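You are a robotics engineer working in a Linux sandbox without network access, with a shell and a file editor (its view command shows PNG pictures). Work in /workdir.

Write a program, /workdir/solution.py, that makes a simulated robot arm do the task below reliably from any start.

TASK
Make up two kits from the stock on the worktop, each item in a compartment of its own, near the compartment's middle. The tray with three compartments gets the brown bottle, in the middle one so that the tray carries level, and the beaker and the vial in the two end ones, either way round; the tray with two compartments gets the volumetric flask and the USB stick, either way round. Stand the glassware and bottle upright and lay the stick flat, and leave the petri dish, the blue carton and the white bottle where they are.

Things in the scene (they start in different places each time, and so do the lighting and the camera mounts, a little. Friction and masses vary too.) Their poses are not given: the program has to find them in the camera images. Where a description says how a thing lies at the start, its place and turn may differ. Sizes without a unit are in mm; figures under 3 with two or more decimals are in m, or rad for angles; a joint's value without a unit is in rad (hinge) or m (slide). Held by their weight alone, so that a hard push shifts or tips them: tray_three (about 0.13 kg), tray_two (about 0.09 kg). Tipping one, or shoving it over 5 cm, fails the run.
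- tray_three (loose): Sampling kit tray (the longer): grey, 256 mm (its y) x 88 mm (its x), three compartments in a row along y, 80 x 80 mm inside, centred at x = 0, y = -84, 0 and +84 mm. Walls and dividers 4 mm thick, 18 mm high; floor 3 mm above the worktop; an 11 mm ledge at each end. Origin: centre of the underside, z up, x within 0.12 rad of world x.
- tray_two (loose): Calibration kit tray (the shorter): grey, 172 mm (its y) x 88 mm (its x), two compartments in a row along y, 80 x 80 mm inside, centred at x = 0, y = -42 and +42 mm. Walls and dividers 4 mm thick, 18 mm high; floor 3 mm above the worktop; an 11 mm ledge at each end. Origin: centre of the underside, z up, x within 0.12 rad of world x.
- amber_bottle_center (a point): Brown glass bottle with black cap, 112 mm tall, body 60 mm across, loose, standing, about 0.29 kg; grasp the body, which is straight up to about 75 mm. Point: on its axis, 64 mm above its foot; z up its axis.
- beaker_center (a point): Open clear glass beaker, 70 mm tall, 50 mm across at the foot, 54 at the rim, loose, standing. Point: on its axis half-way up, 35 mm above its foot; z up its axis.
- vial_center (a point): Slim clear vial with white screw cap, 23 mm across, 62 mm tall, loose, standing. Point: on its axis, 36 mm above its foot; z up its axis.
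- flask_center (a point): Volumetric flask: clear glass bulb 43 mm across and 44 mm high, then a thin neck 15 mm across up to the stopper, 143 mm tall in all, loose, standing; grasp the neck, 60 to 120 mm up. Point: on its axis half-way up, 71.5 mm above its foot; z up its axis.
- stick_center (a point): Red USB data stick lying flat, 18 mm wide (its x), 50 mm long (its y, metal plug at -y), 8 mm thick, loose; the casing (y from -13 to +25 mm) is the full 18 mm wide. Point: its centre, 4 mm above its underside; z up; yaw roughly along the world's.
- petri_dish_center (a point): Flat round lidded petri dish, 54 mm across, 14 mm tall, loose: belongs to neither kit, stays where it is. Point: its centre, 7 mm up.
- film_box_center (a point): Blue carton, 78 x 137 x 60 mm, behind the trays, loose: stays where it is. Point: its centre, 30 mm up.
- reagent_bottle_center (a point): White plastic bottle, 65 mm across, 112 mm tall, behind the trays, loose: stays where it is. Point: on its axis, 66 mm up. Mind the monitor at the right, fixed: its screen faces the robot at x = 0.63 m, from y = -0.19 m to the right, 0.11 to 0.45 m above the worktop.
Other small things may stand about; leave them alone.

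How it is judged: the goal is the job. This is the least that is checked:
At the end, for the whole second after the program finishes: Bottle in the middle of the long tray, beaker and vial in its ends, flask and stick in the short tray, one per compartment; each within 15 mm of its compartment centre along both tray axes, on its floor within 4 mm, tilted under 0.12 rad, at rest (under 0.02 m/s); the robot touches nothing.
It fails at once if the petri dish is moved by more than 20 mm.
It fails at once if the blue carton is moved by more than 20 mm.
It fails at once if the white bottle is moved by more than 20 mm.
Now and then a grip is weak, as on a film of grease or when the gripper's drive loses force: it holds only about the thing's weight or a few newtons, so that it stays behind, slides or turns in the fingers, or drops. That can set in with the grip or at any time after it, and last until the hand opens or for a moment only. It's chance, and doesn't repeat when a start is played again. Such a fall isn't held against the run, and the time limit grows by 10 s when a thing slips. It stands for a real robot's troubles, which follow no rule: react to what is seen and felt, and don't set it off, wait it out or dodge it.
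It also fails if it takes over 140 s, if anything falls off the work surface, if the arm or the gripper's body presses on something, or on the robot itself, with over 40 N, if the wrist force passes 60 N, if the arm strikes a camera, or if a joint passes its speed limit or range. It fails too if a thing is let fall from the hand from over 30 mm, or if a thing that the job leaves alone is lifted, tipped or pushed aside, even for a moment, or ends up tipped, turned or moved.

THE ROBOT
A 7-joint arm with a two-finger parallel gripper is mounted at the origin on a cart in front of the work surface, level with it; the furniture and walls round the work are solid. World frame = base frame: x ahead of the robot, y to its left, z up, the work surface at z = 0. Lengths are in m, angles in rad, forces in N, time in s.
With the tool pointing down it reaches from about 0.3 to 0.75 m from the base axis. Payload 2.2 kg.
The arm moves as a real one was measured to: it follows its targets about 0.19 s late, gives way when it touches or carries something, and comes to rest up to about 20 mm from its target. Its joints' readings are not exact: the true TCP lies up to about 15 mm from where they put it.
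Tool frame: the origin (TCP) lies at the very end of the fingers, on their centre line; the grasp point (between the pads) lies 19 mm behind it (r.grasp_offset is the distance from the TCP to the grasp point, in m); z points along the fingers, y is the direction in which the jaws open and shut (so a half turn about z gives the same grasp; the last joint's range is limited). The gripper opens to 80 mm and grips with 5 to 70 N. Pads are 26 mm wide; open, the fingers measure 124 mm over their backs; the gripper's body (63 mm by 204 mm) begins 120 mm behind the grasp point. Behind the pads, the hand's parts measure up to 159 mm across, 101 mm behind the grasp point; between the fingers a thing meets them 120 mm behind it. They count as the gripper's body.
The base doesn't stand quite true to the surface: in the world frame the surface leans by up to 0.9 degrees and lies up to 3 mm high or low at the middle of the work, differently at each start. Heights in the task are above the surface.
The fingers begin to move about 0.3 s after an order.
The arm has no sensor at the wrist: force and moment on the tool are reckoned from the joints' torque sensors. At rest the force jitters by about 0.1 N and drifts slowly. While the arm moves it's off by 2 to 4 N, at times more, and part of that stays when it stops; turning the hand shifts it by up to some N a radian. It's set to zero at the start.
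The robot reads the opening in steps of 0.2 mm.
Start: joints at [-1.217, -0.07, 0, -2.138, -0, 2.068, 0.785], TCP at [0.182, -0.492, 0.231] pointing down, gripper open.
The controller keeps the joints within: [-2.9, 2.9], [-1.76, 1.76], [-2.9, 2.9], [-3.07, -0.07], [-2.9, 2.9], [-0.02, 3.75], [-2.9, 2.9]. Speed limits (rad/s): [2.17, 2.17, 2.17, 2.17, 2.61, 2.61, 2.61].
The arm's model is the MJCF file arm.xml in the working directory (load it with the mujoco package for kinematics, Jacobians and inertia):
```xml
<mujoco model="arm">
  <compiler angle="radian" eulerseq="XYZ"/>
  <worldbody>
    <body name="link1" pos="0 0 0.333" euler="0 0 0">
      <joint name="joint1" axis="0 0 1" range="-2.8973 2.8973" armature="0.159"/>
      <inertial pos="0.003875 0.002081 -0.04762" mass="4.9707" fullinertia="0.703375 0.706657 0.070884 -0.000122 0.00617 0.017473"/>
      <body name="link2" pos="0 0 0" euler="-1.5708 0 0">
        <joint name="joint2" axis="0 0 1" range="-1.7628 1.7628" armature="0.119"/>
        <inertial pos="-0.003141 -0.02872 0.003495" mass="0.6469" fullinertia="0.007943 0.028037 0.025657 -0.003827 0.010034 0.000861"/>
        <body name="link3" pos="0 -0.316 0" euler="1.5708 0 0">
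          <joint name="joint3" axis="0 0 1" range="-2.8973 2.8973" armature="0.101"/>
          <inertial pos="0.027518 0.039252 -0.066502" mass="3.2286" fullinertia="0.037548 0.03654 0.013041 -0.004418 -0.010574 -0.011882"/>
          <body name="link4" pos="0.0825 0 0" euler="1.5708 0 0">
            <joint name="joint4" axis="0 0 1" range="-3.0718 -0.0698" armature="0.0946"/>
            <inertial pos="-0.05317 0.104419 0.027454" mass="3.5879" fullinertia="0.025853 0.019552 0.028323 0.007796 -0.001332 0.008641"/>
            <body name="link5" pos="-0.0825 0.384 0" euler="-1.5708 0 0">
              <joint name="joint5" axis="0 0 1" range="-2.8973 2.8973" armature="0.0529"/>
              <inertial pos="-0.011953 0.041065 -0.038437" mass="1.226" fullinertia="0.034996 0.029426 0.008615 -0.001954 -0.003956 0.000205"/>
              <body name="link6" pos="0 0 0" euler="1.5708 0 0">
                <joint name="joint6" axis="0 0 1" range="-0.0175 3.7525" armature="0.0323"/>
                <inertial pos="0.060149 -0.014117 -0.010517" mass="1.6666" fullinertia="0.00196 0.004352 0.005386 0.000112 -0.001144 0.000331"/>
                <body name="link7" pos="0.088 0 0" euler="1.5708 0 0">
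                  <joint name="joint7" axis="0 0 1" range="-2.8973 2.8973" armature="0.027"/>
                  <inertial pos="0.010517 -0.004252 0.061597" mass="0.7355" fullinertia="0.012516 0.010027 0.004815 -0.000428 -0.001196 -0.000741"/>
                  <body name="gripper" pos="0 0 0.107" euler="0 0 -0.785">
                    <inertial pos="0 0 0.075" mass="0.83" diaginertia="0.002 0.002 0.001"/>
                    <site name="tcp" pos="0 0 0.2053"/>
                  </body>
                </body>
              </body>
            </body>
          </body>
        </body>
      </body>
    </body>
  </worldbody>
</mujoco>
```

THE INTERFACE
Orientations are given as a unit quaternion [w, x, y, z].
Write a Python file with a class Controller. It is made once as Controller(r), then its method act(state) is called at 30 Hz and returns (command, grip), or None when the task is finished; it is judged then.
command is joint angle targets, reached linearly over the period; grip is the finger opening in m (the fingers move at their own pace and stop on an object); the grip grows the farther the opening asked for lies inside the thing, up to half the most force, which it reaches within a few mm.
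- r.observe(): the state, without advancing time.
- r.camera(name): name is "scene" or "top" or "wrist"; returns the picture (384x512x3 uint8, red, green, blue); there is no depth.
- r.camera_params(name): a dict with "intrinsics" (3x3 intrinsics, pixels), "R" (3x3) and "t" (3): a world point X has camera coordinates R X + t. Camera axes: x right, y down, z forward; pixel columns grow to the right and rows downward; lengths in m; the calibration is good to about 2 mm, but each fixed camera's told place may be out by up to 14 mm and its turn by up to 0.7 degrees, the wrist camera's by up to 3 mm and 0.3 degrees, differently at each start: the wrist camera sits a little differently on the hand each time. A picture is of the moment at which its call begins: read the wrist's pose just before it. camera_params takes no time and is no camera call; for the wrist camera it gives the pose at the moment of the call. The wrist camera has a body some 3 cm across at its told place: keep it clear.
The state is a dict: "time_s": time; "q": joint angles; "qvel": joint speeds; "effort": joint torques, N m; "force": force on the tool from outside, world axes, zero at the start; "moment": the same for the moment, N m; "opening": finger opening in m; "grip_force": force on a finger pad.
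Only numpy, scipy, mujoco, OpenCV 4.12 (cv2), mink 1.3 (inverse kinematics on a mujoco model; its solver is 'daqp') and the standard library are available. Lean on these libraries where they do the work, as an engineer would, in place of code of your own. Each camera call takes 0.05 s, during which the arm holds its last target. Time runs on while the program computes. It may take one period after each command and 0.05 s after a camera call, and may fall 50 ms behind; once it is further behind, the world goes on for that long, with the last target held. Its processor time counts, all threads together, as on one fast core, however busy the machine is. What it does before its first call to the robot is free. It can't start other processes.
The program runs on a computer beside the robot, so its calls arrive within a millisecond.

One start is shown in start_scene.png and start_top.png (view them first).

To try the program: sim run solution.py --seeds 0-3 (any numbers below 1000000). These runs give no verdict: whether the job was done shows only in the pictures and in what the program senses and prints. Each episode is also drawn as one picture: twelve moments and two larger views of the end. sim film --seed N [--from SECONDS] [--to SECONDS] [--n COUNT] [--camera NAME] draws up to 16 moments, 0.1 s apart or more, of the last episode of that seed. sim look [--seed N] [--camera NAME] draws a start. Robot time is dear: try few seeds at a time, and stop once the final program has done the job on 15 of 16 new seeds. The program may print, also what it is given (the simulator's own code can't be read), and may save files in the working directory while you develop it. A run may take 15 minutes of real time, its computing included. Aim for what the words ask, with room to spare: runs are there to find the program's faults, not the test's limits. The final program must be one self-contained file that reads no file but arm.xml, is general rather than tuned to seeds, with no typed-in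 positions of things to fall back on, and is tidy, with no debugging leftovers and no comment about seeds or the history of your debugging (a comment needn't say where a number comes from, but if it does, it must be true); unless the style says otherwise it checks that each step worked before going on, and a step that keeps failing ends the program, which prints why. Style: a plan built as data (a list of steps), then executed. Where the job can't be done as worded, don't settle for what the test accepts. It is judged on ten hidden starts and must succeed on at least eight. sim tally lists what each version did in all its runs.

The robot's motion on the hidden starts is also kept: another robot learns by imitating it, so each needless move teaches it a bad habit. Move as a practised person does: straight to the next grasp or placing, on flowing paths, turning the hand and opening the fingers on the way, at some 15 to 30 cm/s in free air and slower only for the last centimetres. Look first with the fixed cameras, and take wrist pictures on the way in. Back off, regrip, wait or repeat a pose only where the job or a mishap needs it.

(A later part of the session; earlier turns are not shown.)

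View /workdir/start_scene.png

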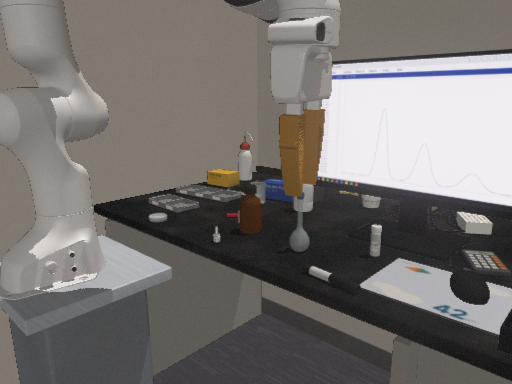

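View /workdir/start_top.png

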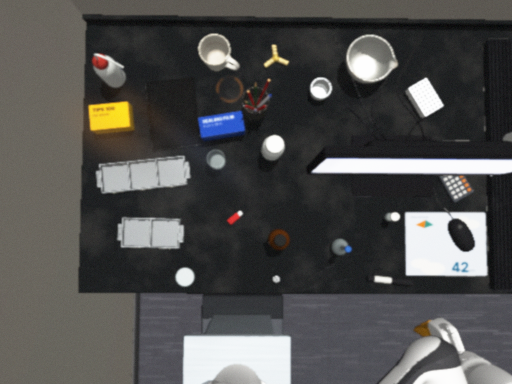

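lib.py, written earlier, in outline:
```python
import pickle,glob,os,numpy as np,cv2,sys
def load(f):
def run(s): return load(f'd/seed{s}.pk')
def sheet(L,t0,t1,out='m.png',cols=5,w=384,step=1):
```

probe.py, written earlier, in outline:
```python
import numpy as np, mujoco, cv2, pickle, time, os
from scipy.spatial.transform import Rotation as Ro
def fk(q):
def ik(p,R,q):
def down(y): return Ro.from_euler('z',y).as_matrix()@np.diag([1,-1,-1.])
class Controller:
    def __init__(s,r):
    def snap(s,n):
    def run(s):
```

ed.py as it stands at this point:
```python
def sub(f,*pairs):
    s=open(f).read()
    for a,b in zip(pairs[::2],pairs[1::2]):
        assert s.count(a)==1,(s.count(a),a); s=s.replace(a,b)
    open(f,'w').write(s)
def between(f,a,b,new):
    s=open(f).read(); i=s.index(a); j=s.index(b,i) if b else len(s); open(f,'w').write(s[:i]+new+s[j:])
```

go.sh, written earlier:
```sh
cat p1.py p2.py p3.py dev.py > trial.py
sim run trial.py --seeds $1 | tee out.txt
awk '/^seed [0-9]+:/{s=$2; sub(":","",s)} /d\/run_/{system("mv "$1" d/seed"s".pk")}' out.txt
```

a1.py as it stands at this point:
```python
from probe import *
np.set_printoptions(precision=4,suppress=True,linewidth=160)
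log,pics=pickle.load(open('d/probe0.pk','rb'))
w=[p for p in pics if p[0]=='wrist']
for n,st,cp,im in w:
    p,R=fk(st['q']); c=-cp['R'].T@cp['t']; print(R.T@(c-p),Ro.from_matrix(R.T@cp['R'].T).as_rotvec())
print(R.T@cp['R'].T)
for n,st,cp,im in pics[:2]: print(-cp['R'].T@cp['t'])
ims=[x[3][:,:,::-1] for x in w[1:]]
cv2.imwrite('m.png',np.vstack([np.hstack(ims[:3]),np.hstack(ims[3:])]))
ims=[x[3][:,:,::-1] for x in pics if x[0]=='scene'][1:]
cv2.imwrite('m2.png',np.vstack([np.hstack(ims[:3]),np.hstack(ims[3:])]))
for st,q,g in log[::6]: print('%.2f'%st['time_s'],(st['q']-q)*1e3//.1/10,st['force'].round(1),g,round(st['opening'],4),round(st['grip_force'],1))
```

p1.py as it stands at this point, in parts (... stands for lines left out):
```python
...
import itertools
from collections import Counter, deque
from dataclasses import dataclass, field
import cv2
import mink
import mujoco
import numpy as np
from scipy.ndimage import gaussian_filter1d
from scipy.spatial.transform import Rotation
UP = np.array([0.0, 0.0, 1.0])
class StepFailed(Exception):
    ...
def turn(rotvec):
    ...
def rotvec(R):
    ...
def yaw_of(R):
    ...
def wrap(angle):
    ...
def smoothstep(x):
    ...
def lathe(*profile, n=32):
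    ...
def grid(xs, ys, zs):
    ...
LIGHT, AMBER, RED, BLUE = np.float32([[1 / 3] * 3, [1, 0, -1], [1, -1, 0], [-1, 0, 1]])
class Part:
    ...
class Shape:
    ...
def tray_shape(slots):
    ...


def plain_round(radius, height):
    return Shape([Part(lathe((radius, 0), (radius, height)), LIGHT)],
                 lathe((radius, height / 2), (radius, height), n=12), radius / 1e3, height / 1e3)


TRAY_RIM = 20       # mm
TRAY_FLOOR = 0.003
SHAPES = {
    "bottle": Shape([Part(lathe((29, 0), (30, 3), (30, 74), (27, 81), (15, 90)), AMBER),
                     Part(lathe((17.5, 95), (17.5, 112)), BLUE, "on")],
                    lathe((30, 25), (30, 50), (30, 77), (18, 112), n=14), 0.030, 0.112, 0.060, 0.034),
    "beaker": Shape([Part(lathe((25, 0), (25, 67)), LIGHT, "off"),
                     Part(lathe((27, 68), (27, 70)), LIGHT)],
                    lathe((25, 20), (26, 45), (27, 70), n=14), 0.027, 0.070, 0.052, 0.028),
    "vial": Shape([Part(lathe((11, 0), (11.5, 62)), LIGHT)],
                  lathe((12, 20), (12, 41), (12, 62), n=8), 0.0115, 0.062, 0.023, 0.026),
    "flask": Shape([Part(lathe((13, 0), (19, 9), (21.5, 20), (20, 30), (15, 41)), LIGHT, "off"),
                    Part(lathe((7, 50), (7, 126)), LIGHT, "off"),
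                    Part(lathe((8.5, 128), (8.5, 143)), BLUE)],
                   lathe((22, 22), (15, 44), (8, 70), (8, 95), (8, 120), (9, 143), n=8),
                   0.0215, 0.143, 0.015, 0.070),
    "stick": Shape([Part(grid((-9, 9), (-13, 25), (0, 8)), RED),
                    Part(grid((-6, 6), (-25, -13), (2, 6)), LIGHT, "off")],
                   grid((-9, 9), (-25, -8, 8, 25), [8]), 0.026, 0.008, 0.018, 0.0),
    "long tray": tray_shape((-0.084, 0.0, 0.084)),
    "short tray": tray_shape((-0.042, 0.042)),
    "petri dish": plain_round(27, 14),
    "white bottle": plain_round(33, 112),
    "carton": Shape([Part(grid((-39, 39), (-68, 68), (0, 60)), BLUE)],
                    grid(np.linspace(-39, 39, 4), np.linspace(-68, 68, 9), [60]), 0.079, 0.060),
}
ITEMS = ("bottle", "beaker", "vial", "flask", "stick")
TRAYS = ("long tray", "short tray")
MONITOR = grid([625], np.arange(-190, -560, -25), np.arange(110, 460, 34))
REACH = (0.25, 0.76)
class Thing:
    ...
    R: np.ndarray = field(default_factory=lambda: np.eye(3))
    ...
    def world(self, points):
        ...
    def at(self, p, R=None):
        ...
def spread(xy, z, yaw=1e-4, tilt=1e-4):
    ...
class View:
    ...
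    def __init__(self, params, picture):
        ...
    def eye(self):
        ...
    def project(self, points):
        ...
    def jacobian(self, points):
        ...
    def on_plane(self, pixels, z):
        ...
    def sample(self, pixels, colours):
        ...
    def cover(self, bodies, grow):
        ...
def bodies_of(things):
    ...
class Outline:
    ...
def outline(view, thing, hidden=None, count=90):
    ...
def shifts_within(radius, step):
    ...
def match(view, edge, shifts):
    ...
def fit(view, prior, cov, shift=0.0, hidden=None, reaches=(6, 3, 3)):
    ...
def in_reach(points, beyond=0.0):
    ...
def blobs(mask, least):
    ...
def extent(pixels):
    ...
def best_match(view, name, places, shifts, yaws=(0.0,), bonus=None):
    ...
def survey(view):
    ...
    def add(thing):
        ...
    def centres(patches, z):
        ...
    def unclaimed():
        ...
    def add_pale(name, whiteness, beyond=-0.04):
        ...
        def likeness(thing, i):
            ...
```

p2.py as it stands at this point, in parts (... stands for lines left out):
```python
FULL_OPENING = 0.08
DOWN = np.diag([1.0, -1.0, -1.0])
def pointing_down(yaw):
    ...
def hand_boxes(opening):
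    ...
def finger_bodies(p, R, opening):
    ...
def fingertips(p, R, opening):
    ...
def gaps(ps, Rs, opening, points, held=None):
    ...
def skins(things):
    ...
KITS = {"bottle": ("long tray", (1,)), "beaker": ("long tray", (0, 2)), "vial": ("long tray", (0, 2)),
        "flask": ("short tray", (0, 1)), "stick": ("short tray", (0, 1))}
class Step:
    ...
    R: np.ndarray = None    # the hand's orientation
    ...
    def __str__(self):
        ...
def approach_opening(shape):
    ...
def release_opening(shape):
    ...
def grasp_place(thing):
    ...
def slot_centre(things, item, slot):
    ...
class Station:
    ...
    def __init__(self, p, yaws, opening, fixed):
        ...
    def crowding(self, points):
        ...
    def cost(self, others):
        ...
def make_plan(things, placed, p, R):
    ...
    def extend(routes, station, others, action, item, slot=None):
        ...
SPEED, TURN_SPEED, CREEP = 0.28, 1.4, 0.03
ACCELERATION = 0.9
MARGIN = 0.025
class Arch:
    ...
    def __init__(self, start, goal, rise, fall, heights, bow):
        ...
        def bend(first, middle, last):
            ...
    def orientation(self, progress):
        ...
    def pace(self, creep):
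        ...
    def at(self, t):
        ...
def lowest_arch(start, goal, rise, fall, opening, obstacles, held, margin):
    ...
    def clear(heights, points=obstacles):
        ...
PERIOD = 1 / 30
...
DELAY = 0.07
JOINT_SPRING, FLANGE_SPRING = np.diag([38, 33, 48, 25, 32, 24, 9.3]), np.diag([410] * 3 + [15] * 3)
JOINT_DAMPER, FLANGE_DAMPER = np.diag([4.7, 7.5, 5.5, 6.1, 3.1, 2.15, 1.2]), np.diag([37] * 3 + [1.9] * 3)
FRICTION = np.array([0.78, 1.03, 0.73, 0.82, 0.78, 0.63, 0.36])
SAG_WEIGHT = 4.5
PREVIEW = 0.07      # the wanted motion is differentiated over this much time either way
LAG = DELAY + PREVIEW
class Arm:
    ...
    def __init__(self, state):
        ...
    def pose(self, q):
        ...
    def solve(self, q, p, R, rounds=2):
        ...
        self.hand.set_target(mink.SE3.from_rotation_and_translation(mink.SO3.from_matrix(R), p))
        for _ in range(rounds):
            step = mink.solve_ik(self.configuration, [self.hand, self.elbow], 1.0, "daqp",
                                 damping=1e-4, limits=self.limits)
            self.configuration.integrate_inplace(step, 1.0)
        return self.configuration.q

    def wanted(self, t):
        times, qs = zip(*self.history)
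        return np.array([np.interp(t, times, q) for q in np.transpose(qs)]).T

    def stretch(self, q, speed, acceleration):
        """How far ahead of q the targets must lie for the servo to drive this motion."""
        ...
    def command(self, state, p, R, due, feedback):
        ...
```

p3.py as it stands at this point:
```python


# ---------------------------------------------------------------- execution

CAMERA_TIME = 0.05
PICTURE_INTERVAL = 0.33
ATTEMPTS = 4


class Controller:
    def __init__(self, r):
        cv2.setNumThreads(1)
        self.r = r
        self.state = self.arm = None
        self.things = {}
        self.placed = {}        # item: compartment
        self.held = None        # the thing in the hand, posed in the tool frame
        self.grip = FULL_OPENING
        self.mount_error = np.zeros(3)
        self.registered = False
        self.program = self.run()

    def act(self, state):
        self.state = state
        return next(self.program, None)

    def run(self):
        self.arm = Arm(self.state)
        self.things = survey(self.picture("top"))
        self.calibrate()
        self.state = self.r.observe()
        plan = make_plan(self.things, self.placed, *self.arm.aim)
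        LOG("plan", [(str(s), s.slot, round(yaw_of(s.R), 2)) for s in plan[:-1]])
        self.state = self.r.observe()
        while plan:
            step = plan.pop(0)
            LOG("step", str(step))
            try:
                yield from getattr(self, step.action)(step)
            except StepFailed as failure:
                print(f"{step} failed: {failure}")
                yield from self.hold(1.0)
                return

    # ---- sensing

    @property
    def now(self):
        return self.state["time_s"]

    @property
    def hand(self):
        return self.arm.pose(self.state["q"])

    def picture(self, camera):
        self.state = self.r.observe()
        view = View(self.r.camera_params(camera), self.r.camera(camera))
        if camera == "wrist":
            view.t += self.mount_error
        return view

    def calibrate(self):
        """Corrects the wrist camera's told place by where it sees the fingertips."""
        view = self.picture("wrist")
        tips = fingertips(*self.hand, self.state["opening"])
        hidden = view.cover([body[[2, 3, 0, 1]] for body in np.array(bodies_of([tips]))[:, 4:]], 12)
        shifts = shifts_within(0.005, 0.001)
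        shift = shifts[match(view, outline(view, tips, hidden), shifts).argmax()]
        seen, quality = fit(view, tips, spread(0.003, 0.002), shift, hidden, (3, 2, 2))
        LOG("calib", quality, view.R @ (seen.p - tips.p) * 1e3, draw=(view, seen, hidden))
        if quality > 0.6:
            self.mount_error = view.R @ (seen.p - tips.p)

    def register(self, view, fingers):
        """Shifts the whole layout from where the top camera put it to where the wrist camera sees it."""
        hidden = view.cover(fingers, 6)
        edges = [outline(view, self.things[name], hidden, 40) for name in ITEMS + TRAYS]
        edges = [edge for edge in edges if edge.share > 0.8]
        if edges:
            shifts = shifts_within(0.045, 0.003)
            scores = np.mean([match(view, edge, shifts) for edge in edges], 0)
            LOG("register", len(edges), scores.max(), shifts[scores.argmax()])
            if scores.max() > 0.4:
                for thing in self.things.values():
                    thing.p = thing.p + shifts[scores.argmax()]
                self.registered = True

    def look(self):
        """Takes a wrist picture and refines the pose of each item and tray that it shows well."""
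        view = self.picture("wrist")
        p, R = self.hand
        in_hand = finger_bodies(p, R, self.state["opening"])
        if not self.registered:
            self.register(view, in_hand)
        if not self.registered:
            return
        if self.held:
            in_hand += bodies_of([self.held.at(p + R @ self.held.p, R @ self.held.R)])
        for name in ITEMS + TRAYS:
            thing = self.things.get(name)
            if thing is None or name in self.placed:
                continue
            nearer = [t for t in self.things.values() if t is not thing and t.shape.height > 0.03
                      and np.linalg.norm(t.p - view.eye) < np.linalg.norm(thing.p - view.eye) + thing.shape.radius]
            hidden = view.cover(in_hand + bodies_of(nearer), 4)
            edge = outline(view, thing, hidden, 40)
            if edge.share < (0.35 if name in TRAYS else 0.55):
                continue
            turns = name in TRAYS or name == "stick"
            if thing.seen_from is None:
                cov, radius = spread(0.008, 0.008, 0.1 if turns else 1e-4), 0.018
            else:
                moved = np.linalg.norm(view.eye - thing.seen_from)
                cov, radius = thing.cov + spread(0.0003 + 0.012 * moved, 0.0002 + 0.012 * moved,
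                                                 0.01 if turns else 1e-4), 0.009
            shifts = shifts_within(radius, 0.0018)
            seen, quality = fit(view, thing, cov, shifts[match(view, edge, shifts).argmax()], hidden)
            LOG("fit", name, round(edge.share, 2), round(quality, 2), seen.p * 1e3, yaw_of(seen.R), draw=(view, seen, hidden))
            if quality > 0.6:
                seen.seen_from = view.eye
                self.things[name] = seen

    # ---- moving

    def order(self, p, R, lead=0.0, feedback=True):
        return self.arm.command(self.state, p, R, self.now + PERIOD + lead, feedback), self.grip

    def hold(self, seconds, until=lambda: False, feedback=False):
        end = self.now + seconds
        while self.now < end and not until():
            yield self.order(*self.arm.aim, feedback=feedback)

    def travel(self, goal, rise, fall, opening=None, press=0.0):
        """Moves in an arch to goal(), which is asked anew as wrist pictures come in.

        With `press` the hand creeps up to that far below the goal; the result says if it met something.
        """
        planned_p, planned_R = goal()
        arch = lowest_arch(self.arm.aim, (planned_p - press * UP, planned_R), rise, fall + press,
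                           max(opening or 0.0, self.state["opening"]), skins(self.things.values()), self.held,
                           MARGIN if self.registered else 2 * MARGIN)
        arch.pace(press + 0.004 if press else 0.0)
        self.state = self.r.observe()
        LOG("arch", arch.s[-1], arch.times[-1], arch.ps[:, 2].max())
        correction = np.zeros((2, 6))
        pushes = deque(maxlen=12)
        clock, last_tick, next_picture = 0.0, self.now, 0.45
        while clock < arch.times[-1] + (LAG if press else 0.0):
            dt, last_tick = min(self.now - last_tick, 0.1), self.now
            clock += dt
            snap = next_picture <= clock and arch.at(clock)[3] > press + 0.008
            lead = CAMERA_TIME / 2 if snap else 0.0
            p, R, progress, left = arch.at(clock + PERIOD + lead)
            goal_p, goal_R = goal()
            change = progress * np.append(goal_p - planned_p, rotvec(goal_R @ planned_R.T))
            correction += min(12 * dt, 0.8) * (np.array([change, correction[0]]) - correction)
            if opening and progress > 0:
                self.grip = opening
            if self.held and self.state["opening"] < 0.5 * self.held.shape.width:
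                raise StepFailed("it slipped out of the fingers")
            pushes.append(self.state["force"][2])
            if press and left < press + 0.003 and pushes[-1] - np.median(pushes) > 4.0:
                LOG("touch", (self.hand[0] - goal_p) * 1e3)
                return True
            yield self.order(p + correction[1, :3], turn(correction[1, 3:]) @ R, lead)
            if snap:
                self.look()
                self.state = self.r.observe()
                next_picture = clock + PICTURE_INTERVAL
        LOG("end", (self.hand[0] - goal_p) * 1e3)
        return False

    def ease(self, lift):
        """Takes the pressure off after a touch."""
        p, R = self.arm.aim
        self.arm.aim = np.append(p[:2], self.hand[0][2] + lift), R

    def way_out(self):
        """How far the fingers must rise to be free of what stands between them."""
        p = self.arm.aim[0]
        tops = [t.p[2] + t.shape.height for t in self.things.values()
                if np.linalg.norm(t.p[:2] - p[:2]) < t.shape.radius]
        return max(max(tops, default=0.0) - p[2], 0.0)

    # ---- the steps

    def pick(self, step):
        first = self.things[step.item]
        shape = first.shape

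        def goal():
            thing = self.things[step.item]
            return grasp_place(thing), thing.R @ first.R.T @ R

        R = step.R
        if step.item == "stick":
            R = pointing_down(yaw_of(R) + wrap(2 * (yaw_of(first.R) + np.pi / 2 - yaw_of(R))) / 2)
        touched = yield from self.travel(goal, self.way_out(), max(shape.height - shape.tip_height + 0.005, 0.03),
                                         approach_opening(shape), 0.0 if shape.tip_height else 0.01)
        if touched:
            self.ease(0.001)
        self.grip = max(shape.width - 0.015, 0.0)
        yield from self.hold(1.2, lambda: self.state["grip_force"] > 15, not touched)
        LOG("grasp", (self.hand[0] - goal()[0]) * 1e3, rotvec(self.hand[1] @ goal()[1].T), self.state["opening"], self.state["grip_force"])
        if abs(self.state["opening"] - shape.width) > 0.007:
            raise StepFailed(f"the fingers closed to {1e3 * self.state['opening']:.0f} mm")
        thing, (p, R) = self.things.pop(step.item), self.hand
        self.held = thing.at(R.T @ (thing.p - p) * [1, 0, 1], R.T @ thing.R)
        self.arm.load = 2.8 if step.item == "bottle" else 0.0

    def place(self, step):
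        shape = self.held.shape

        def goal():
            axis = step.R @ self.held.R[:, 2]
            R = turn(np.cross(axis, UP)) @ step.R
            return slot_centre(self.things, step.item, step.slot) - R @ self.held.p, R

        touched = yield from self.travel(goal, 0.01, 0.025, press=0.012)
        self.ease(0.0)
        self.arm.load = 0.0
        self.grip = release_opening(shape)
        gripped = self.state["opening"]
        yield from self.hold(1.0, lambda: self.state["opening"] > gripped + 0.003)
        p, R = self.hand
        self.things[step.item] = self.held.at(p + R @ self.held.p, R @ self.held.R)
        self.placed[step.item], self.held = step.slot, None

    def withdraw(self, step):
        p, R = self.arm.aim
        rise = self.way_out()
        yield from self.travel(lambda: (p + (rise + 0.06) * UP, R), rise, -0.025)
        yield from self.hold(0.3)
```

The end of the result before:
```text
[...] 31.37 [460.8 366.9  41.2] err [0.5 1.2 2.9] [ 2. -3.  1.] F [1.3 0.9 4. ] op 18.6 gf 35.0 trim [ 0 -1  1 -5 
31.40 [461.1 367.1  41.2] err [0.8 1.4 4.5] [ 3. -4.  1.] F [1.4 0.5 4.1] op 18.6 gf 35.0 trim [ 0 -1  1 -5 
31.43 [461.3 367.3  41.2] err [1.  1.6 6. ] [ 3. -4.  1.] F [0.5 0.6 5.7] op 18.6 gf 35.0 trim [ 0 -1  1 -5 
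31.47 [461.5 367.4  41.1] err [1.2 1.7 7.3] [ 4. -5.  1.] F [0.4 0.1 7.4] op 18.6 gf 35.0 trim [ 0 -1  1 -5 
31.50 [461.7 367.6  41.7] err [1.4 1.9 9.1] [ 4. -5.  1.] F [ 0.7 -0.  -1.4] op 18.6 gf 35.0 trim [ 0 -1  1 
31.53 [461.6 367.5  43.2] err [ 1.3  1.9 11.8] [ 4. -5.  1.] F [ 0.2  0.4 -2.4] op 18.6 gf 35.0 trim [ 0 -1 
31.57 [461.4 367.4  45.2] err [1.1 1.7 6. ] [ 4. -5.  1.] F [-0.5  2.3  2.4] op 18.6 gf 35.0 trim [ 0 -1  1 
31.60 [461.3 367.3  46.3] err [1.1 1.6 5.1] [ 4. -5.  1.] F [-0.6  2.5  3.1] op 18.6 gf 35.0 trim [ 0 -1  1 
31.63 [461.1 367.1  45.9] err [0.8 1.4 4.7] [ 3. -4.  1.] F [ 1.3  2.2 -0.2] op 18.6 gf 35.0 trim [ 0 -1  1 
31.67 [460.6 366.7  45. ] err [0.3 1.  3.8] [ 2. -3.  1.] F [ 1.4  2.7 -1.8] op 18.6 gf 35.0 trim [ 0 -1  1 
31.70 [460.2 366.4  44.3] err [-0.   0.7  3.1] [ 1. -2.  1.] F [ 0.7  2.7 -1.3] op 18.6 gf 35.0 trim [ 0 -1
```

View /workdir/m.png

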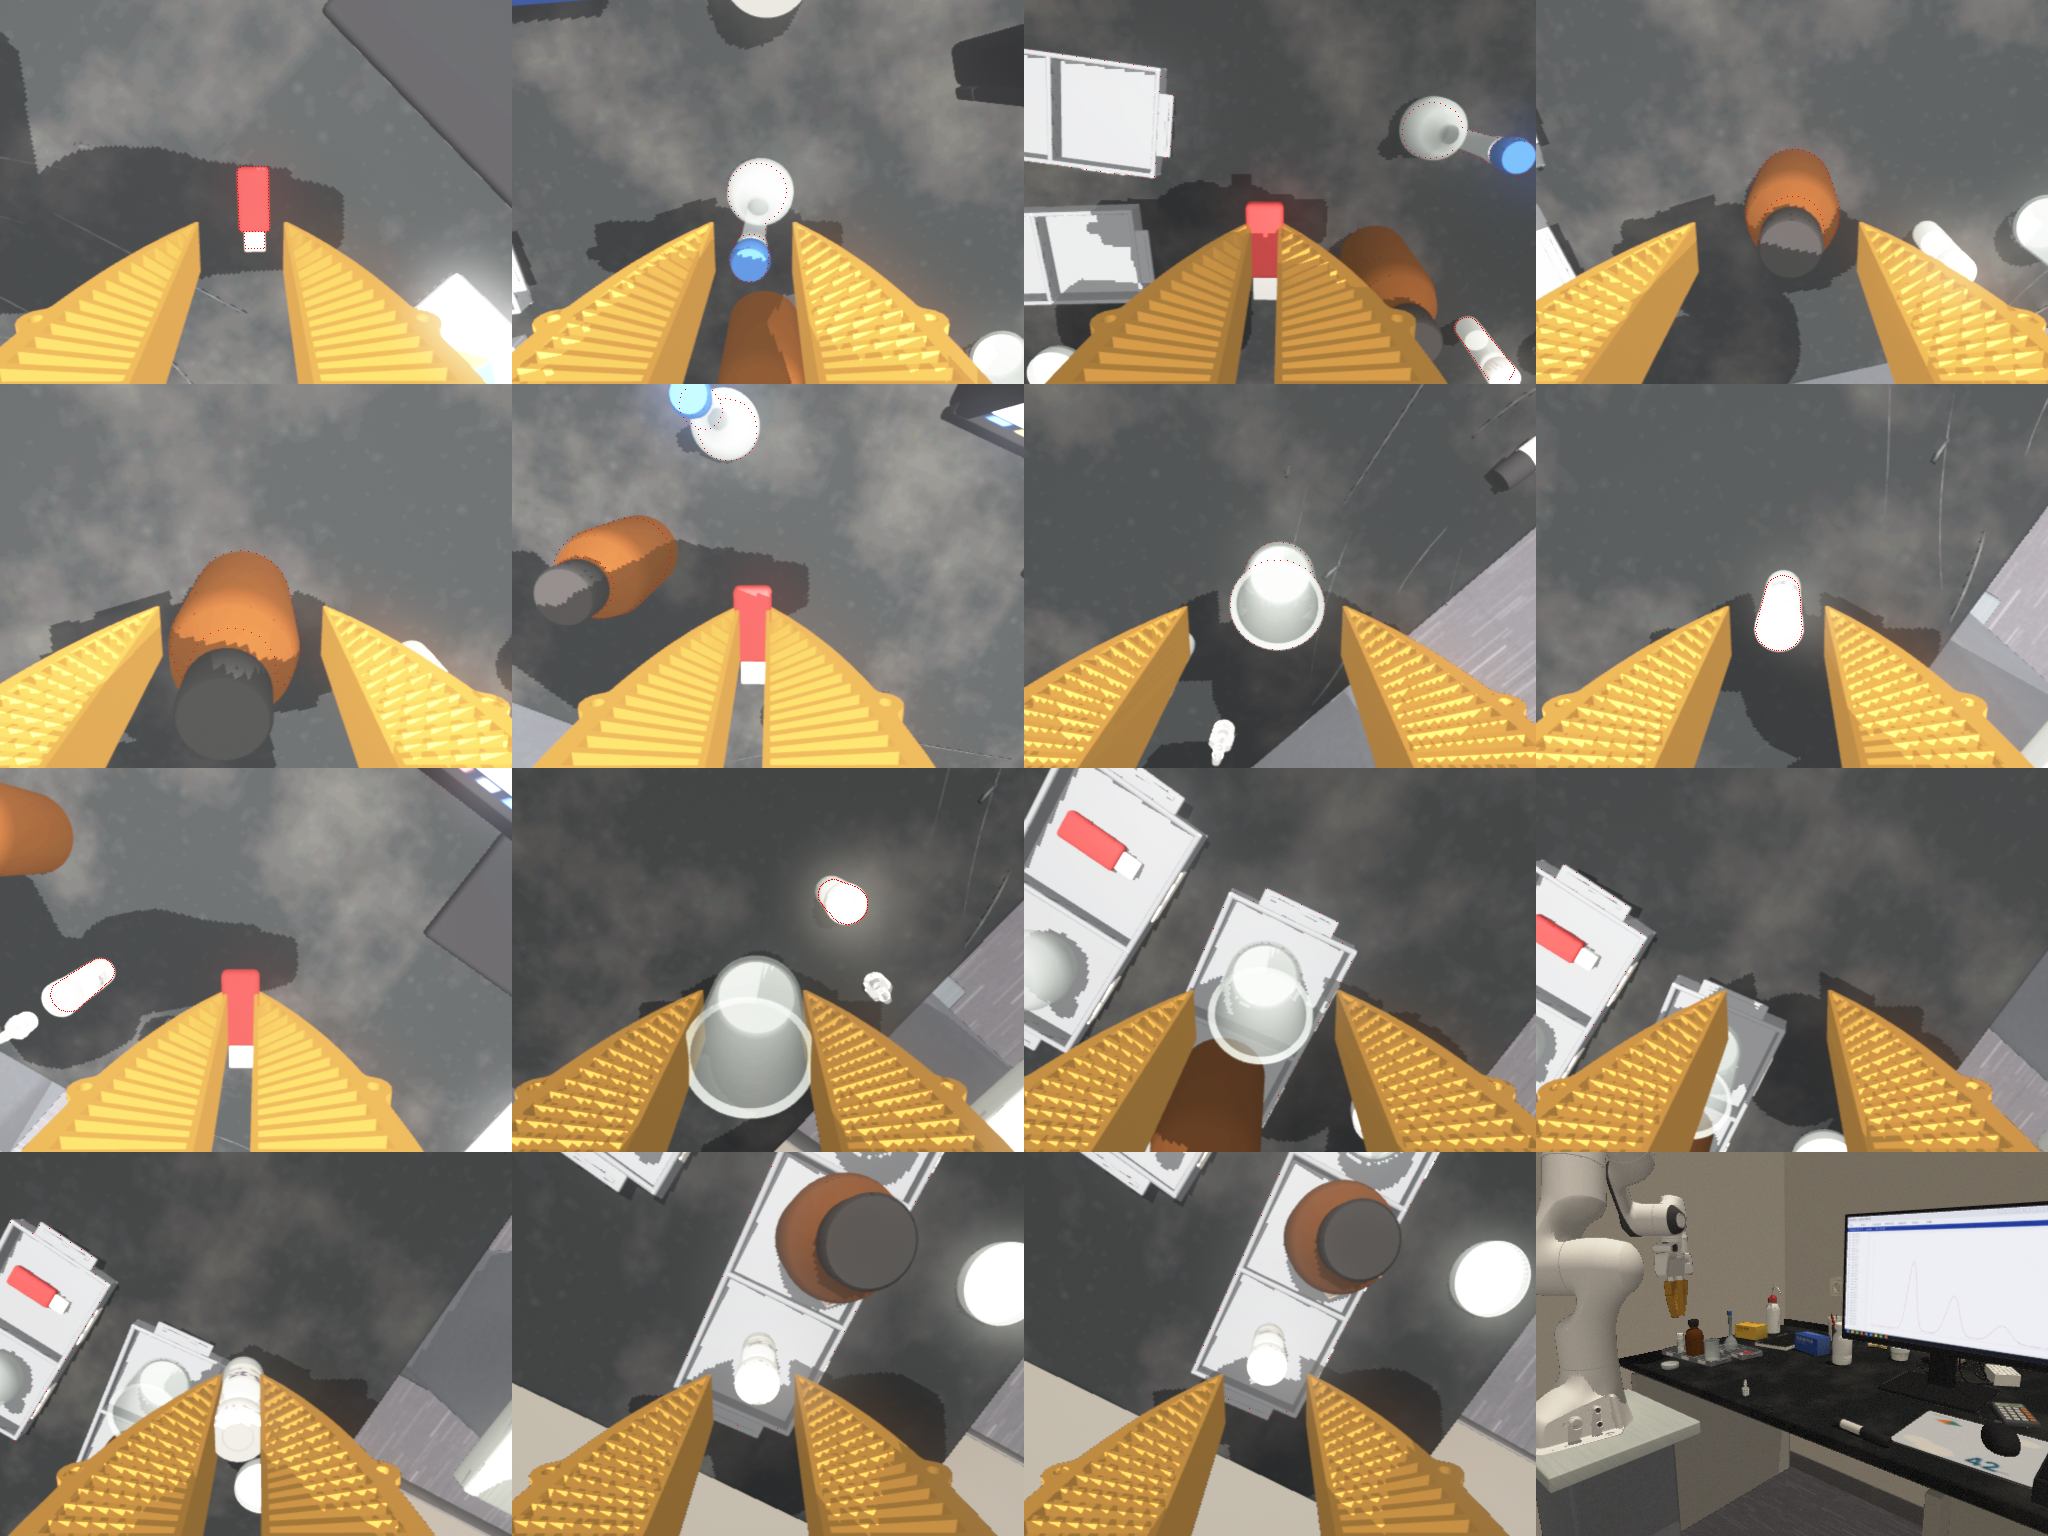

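```bash
cd /workdir; cp d/seed1.pk d/second.pk; cat > a5.py <<'E'
from lib import *
exec(open('p1.py').read()+open('p2.py').read())
from scipy.optimize import minimize
from probe import fk
cv2.setNumThreads(1)
L=load('d/second.pk'); P=pickle.load(open('d/probe0.pk','rb'))[1]
def mk(p):
    v=View(p[2],p[3]); v.t+=np.array([-1.755,1.696,.379])/1e3; v.hid=v.cover(finger_bodies(*fk(p[1]['q']),p[1]['opening']),2); v.raw=p[3]; return v
M={'bottle':(16,(.474,-.060),[30,3,76,25,88,17.5,105,122],lambda a:[Part(lathe((a[0]-2,0),(a[0],a[1]),(a[0],a[2]),(a[3],a[4]),(14,a[4]+9)),AMBER),Part(lathe((a[5],a[6]),(a[5],a[7])),BLUE,'on')]),
'vial':(28,(.404,-.156),[12,12.5,72],lambda a:[Part(lathe((a[0],0),(a[1],a[2])),LIGHT)]),
'beaker':(22,(.386,-.251),[25,27,70],lambda a:[Part(lathe((a[0],0),(a[0],a[2]-3)),LIGHT,'off'),Part(lathe((a[1],a[2]-2),(a[1],a[2])),LIGHT)]),
'flask':(10.5,(.593,-.090),[21,24,22,19,7,8.5,128,143],lambda a:[Part(lathe((13,0),(a[0],10),(a[1],a[2]),(a[3],36)),LIGHT,'off'),Part(lathe((a[4],50),(a[4],126)),LIGHT,'off'),Part(lathe((a[5],a[6]),(a[5],a[7])),BLUE)]),
'stick':(3,(.469,-.406),[9,-13,25,8,6,-25,0],lambda a:[Part(grid((-a[0],a[0]),(a[1],a[2]),(a[6],a[3])),RED),Part(grid((-a[4],a[4]),(a[5],a[1]),(2,6)),LIGHT,'off')])}
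rows=[]
for n,(tm,xy,a0,f) in M.items():
    z=.0046 if n=='stick' else .0025; R=turn(-.789*UP)
    th=lambda a,p:Thing(n,Shape(f(a),None,0,0),p,R)
    V=[mk(p) for p in P if p[0]=='wrist']+[mk(p) for p in L['pics'] if p[0]=='wrist' and p[1]['time_s']<tm]
    p0=np.r_[xy,z]; V=[v for v in V if outline(v,th(a0,p0),v.hid).share>.8]; a=np.array(a0,float); ps=[p0]*len(V)
    for it in range(4):
        sh=shifts_within(.008,.001)
        F=[fit(v,th(a,p),spread(.005,1e-4),sh[match(v,outline(v,th(a,p),v.hid),sh).argmax()],v.hid) for v,p in zip(V,ps)]; ps=[x[0].p for x in F]
        def cost(a):
            s=0
            for v,p in zip(V,ps):
                e=outline(v,th(a,p),v.hid); k=e.normals[:,None]*np.array([.7,1.4])[:,None]; c=v.sample(e.pixels[:,None]-k,e.colours)-v.sample(e.pixels[:,None]+k,e.colours); s-=(c/(abs(c)+60)).mean()
            return s/len(V)+1e-5*((a-a0)**2).sum()
        a=minimize(cost,a,method='Nelder-Mead',options=dict(maxfev=250,initial_simplex=np.vstack([a,a+1.5*np.eye(len(a))]))).x
    print(n,a,[round(float(x[1]),2) for x in F]); print('  free z',np.array([fit(v,th(a,p),spread(.01,.01),0,v.hid)[0].p[2]*1e3 for v,p in zip(V,ps)]))
    ims=[]
    for v,p in list(zip(V,ps))[-8:]:
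        e=outline(v,th(a,p),v.hid); c=e.pixels.mean(0); s=min(4,190/np.ptp(e.pixels,axis=0).max()); A=np.array([[s,0,120-s*c[0]],[0,s,120-s*c[1]]]); im=cv2.warpAffine(v.raw[:,:,::-1],A,(240,240))
        for u in e.pixels*s+A[:,2]: cv2.circle(im,(int(u[0]+.5),int(u[1]+.5)),1,(0,160,0),-1)
        if n=='bottle':
            for u in v.project(lathe((a[5],a[7]))+p)*s+A[:,2]: cv2.circle(im,(int(u[0]+.5),int(u[1]+.5)),1,(255,160,0),-1)
        ims.append(im)
    rows.append(np.hstack(ims+[ims[0]*0]*(8-len(ims))))
cv2.imwrite('m.png',np.vstack(rows))
E
python a5.py
```

View /workdir/m.png

```text
bottle [ 30.58  -4.81  71.01  25.97  88.49  16.97 106.79 129.84] [1.0, 0.94, 1.0, 0.9, 0.95, 0.88]
  free z [-0.29  2.1   4.67  0.48  2.87  4.1 ]
vial [11.54 12.36 71.47] [1.0, 1.0, 0.99, 0.92, 0.98, 1.0, 0.56, 0.96, 0.97, 1.0]
  free z [4.3  1.05 2.73 1.04 1.02 4.34 5.8  1.47 3.37 4.3 ]
beaker [22.79 27.05 69.92] [0.73, 0.78, 0.87, 0.88, 0.88, 0.88]
  free z [3.89 3.28 2.01 0.23 3.09 2.17]
flask [ 23.61  24.1   27.53  20.3    6.45   8.96 130.8  140.35] [0.65, 0.83, 0.85, 0.77, 0.7, 0.62]
  free z [ 5.43 -1.17  1.34  2.13  1.75  3.74]
stick [  8.9  -12.37  24.57   6.65   6.28 -25.07   0.1 ] [1.0, 0.97, 1.0, 0.99]
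  free z [7.02 0.32 6.18 5.99]
```

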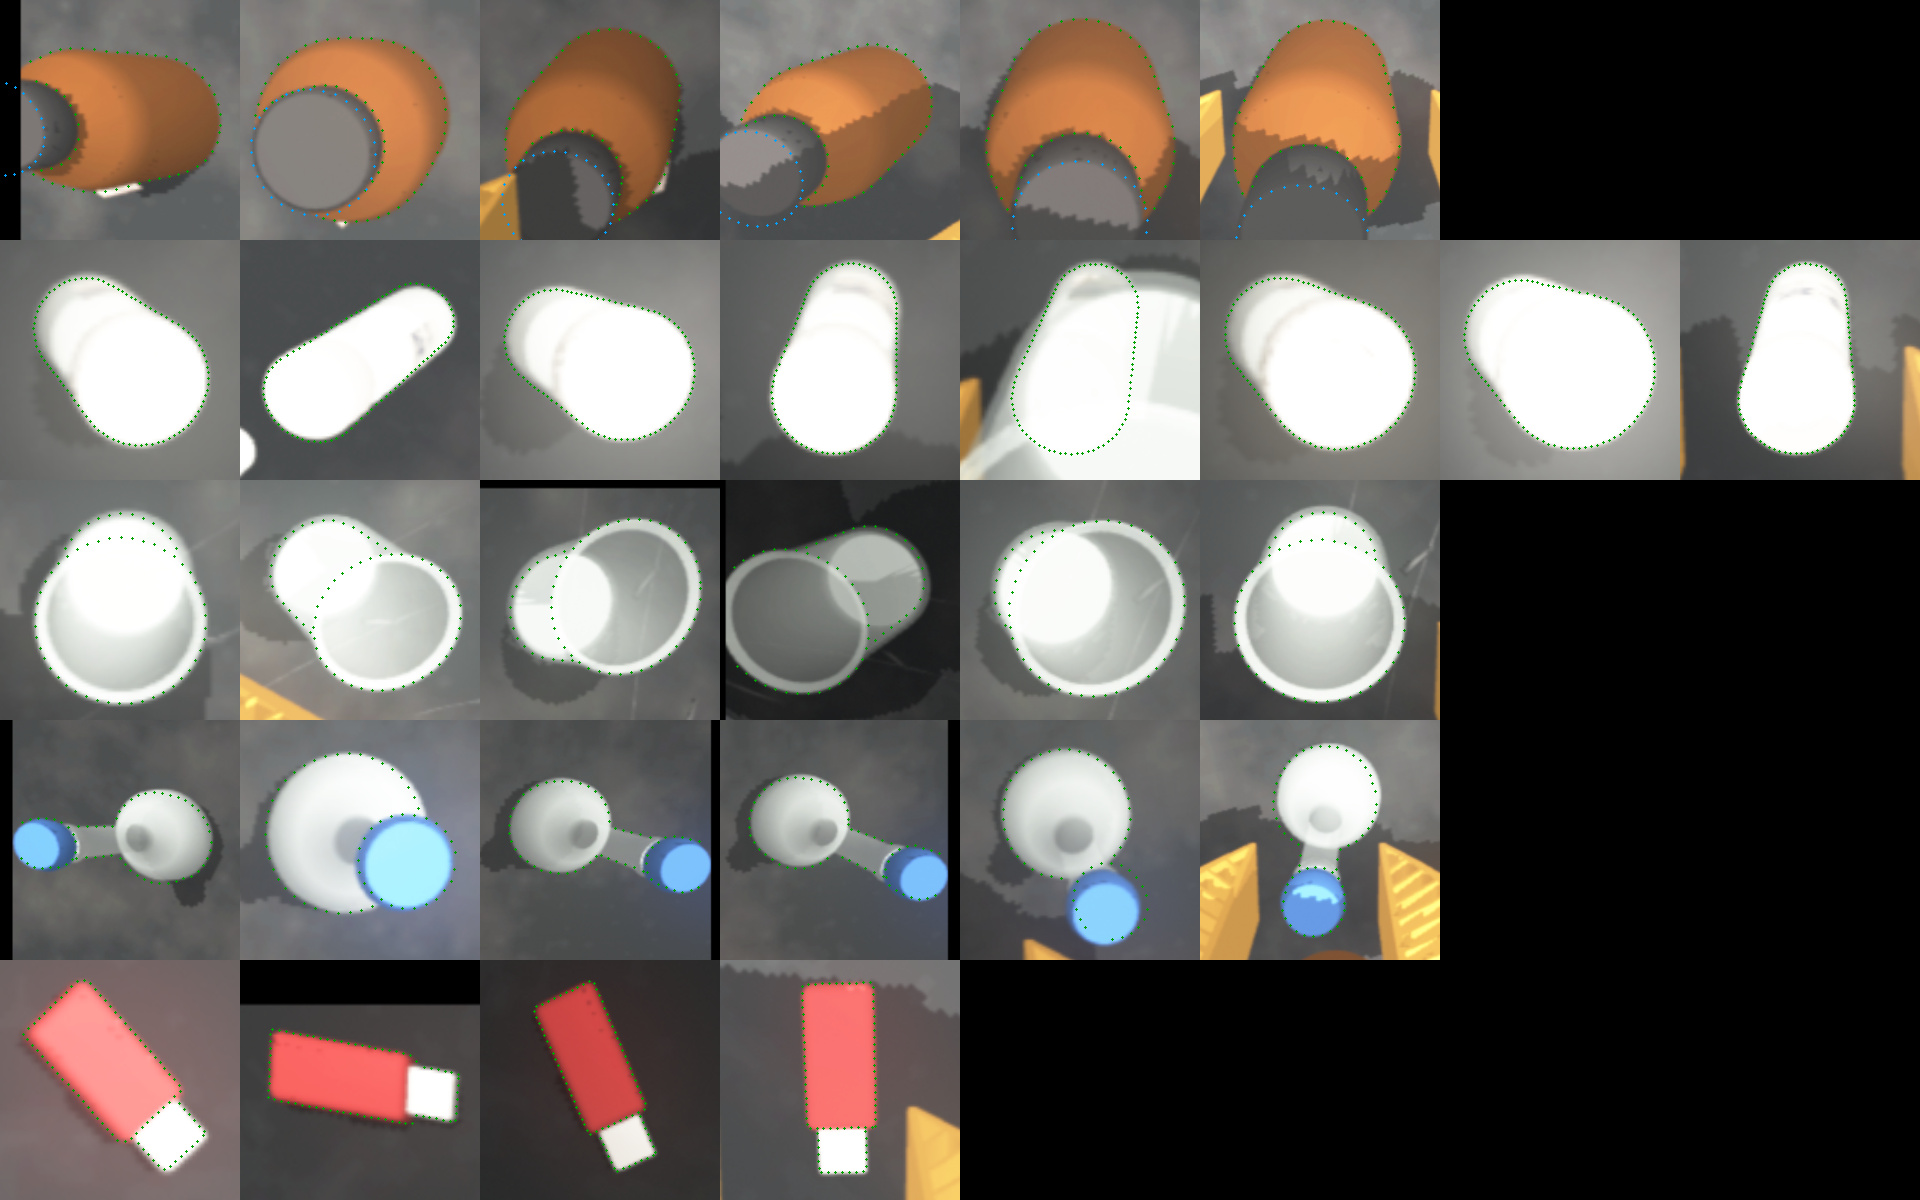

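```bash
cd /workdir; python - <<'E'
from ed import *
between('p1.py','TRAY_RIM = 20','    "long tray": tray','''TRAY_RIM = 18       # mm
TRAY_FLOOR = 0.003
# Profiles as measured in wrist pictures: with their caps, bottle and vial are taller than described.
SHAPES = {
    "bottle": Shape([Part(lathe((30, 0), (30, 77), (26, 89), (15, 99)), AMBER),
                     Part(lathe((17, 108), (17, 128)), BLUE, "on")],
                    lathe((30, 0), (30, 28), (30, 56), (29, 84), (17, 108), (17, 128), n=12),
                    0.030, 0.128, 0.060, 0.036),
    "beaker": Shape([Part(lathe((23, 0), (25, 67)), LIGHT, "off"),
                     Part(lathe((27, 68), (27, 70)), LIGHT)],
                    lathe((25, 0), (25, 24), (26, 47), (27, 70), n=12), 0.027, 0.070, 0.052, 0.028),
    "vial": Shape([Part(lathe((11.5, 0), (12.3, 72)), LIGHT)],
                  lathe((12, 0), (12, 24), (12, 48), (12, 72), n=8), 0.012, 0.072, 0.023, 0.028),
    "flask": Shape([Part(lathe((15, 0), (22, 9), (24.8, 21), (23.5, 30), (18, 41), (9, 53)), LIGHT, "off"),
                    Part(lathe((7, 53), (7, 127)), LIGHT, "off"),
                    Part(lathe((8.8, 129), (8.8, 142)), BLUE)],
                   lathe((15, 0), (25, 22), (16, 44), (8, 70), (8, 95), (8, 120), (9, 143), n=8),
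                   0.024, 0.143, 0.015, 0.070),
    "stick": Shape([Part(grid((-8.9, 8.9), (-12.5, 24.6), (0.5, 7)), RED),
                    Part(grid((-6.2, 6.2), (-25, -12.5), (2, 6)), LIGHT, "off")],
                   grid((-9, 9), (-25, -8, 8, 25), [8]), 0.026, 0.008, 0.018, 0.0),
''')
sub('p1.py','plain_round(33, 112)','plain_round(33, 132)')
sub('p2.py','''    def wanted(self''','''    def stop_at(self, p, R):
        """Drops the motion under way and aims to rest at the pose."""
        time, q = self.history[-1]
        self.history = deque([(time, self.solve(q, p, R))], maxlen=self.history.maxlen)
        self.aim = p, R

    def wanted(self''')
between('p3.py','    def ease(','    def way_out','''    def ease(self, lift=0.0):
        """Stops pressing down after a touch."""
        p, R = self.arm.aim
        self.arm.stop_at(np.append(p[:2], self.hand[0][2] + lift), R)

''')
sub('p3.py','''            if press and left < press + 0.003 and pushes[-1] - np.median(pushes) > 4.0:
                LOG("touch", (self.hand[0] - goal_p) * 1e3)
                return True
''','''            if press and progress == 1:
                held_back = self.hand[0][2] - self.arm.pose(self.arm.wanted(self.now - LAG))[0][2]
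                resistance = pushes[-1] - np.median(pushes) + 1500 * held_back
                if resistance > (5.0 if left < press + 0.002 else 9.0):
                    LOG("touch", (self.hand[0] - goal_p) * 1e3, resistance)
                    return True
''','deque(maxlen=12)','deque(maxlen=21)','''            in_hand += bodies_of([self.held.at(p + R @ self.held.p, R @ self.held.R)])
''','''            held = self.held.at(p + R @ self.held.p, R @ self.held.R)
            hidden = view.cover(in_hand, 1)
            cov = np.kron(np.eye(2), R) @ np.diag(np.square([0.003, 0.001, 0.005, 0.01, 0.05, 0.01])) @ np.kron(np.eye(2), R.T)
            seen, quality = fit(view, held, cov, 0.0, hidden)
            LOG("held", held.name, quality, R.T @ (seen.p - held.p) * 1e3, R.T @ rotvec(seen.R @ held.R.T), self.state["opening"] * 1e3, self.state["grip_force"], draw=(view, seen, hidden))
            in_hand += bodies_of([held])
''')
E
cat > ev.py <<'E'
from lib import *
for s in sys.argv[2:]:
    print('== seed',s); print('\n'.join(e for e in run(s)['ev'] if e.split()[1] not in sys.argv[1].split(',')))
E
time bash go.sh 2-5; python ev.py fit,held,step,end 2 3 4 5
```

```text
seed 2: ran (35.79 s, 0.19 s of it while the program computed)
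  peaks (forces smoothed over 0.04 s; joint_speed as a share of its limit): {'wrist_N': 13.42, 'joint_speed': 0.45}
  printed:
    d/run_218621718.pk
seed 3: stopped at 19.37 s: the arm or the gripper's body pressed on something with over 40 N (gripper body/arm wrist3 on monitor_a_c0) (19.37 s, 0.13 s of it while the program computed)
  peaks (forces smoothed over 0.04 s; joint_speed as a share of its limit): {'wrist_N': 33.2, 'joint_speed': 0.38}
  printed:
    d/run_218622080.pk
seed 4: ran (36.08 s, 0.14 s of it while the program computed)
  peaks (forces smoothed over 0.04 s; joint_speed as a share of its limit): {'wrist_N': 6.95, 'joint_speed': 0.76}
  printed:
    d/run_218622213.pk
seed 5: ran (33.87 s, 0.05 s of it while the program computed)
  peaks (forces smoothed over 0.04 s; joint_speed as a share of its limit): {'wrist_N': 10.0, 'joint_speed': 0.54}
  printed:
    d/run_218622057.pk
seed 2 drawn, picture: /workdir/pics/film_8_2.png
seed 3 drawn, picture: /workdir/pics/film_8_3.png
seed 4 drawn, picture: /workdir/pics/film_8_4.png
seed 5 drawn, picture: /workdir/pics/film_8_5.png
4 run
== seed 2
0.19 calib 1.000 [0.847 2.441 1.11 ]
0.24 plan [('pick flask', None, -1.05), ('place flask', 0, -1.05), ('pick beaker', None, -1.05), ('place beaker', 0, 0.26), ('pick vial', None, 0.79), ('place vial', 2, 0.79), ('pick bottle', None, 0.79), ('place bottle', 1, 1.05), ('pick stick', None, 1.25), ('place stick', 1, 1.68)]
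0.29 arch 0.422 2.065 0.241
1.14 register 2 0.804 [-0.012 -0.018 -0.   ]
3.02 grasp [-0.154 -0.41   1.027] [-0.001 -0.001  0.001] 0.012 35.000
3.02 arch 0.756 3.813 0.223
6.42 touch [ 0.829 -0.595  0.989] 18.225
6.79 arch 0.570 2.614 0.189
10.06 grasp [ 0.041 -0.901  1.08 ] [-0.    -0.001  0.002] 0.050 18.087
10.06 arch 0.484 2.793 0.124
12.24 touch [ 1.481 -0.24  10.149] 9.653
12.61 arch 0.544 2.535 0.121
15.84 grasp [-0.106 -0.521  0.439] [ 0.    -0.     0.004] 0.020 34.998
15.84 arch 0.718 3.673 0.138
18.82 touch [-0.78  -1.499  9.144] 19.133
19.19 arch 0.542 2.554 0.153
22.39 grasp [0.082 0.313 0.875] [ 0.    -0.001  0.001] 0.057 35.001
22.39 arch 0.453 2.680 0.145
24.57 touch [0.421 0.306 3.681] 14.256
24.94 arch 0.722 3.673 0.150
28.31 touch [-0.123 -1.479 -0.152] 5.812
28.94 grasp [ 0.182 -1.681  0.352] [-0.001 -0.001 -0.001] 0.015 35.065
28.94 arch 0.837 4.130 0.184
32.62 touch [ 0.997 -1.04   2.191] 8.398
32.99 arch 0.102 1.062 0.082
== seed 3
0.13 calib 0.975 [ 0.307  0.605 -0.303]
0.18 plan [('pick flask', None, -0.52), ('place flask', 0, 0.0), ('pick bottle', None, -0.0), ('place bottle', 1, 0.26), ('pick vial', None, 0.26), ('place vial', 0, 1.05), ('pick stick', None, 1.31), ('place stick', 1, 1.49), ('pick beaker', None, 1.31), ('place beaker', 2, 1.31)]
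0.18 arch 0.427 2.081 0.241
1.05 register 1 0.840 [-0.003 -0.003 -0.   ]
2.93 grasp [0.121 0.03  0.838] [-0.001 -0.001  0.003] 0.012 34.997
2.93 arch 0.684 3.542 0.227
5.88 touch [ 2.38  -1.408 11.561] 12.356
6.25 arch 0.486 2.336 0.188
9.23 grasp [-0.057 -0.324  1.128] [-0.    -0.001  0.004] 0.057 34.995
9.23 arch 0.442 2.640 0.086
11.35 touch [-1.557  1.635  4.327] 9.740
11.72 arch 0.496 2.374 0.156
14.77 grasp [ 0.338 -0.152  1.032] [ 0.  0. -0.] 0.020 34.987
14.77 arch 0.310 2.151 0.077
16.45 touch [-0.31  -0.124  6.565] 17.241
16.82 arch 0.869 4.176 0.276
19.32 touch [ -4.336  27.1   242.281] 9.276
== seed 4
0.14 calib 0.976 [ 0.382 -0.349  1.108]
0.19 plan [('pick flask', None, -0.52), ('place flask', 0, -0.0), ('pick vial', None, 0.0), ('place vial', 0, 0.52), ('pick stick', None, 1.43), ('place stick', 1, 1.48), ('pick bottle', None, 0.52), ('place bottle', 1, 0.79), ('pick beaker', None, 0.79), ('place beaker', 2, 1.05)]
0.24 arch 0.442 2.138 0.241
1.09 register 1 0.719 [ 0.012 -0.015  0.   ]
3.06 grasp [0.167 0.122 0.63 ] [-0.001 -0.001  0.003] 0.012 35.000
3.06 arch 0.581 3.157 0.166
5.99 touch [ 0.777  0.421 -2.826] 7.927
6.36 arch 0.478 2.324 0.170
9.38 grasp [-0.302 -0.695 -0.014] [-0.    -0.     0.003] 0.020 34.995
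9.38 arch 0.363 2.348 0.076
11.28 touch [-0.891  0.538  2.455] 13.383
11.64 arch 0.368 2.349 0.106
13.68 touch [ 0.363 -0.09   1.683] 8.504
14.31 grasp [ 0.754 -0.138  2.29 ] [-0.    -0.002 -0.001] 0.015 35.110
14.31 arch 0.611 3.275 0.176
17.14 touch [ 0.484 -0.131  3.036] 8.135
17.51 arch 0.717 3.134 0.183
21.29 grasp [-0.017  0.129  1.103] [-0.    -0.     0.001] 0.056 34.929
21.29 arch 0.587 3.184 0.148
23.89 touch [-0.577  0.531  4.922] 8.203
24.26 arch 0.754 3.302 0.154
28.26 grasp [ 0.109 -0.407  0.161] [0.    0.    0.002] 0.049 34.933
28.26 arch 1.100 5.103 0.268
32.81 touch [ 1.053 -1.543  2.32 ] 13.067
33.17 arch 0.132 1.160 0.138
== seed 5
0.10 calib 0.977 [ 1.034 -1.9    0.357]
0.15 plan [('pick beaker', None, -0.79), ('place beaker', 0, -0.0), ('pick flask', None, 0.26), ('place flask', 0, 0.26), ('pick vial', None, 0.26), ('place vial', 2, 0.26), ('pick bottle', None, 0.26), ('place bottle', 1, 1.05), ('pick stick', None, 1.62), ('place stick', 1, 1.51)]
0.15 arch 0.466 2.215 0.237
1.35 register 1 0.779 [ 0.003 -0.015  0.   ]
3.03 grasp [ 0.215 -0.516  0.379] [0.    0.    0.002] 0.050 34.977
3.03 arch 0.674 3.507 0.199
6.05 touch [ 0.436 -0.914  3.456] 10.138
6.42 arch 0.430 2.139 0.171
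9.23 grasp [-0.358 -1.019  0.763] [-0.    -0.001 -0.   ] 0.012 34.998
9.23 arch 0.550 3.045 0.177
11.83 touch [0.776 1.306 4.435] 6.225
12.20 arch 0.565 2.622 0.186
15.50 grasp [ 0.181 -0.391  0.373] [-0.    -0.     0.002] 0.020 34.999
15.50 arch 0.565 3.098 0.139
17.97 touch [0.733 1.099 8.753] 9.539
18.33 arch 0.677 3.027 0.153
22.02 grasp [-0.104 -0.422  1.034] [-0.    -0.001  0.004] 0.057 34.875
22.02 arch 0.553 3.059 0.141
24.48 touch [0.079 1.705 5.585] 14.187
24.85 arch 0.453 2.675 0.159
27.23 touch [ 0.27  -1.641  1.26 ] 7.728
27.87 grasp [ 0.925 -1.627  1.843] [-0.    -0.003  0.001] 0.015 34.995
27.87 arch 0.611 3.281 0.187
30.70 touch [ 0.45  -0.47   2.797] 10.715
31.07 arch 0.100 1.054 0.082

real	1m19.866s
user	0m0.042s
sys	0m0.030s
```

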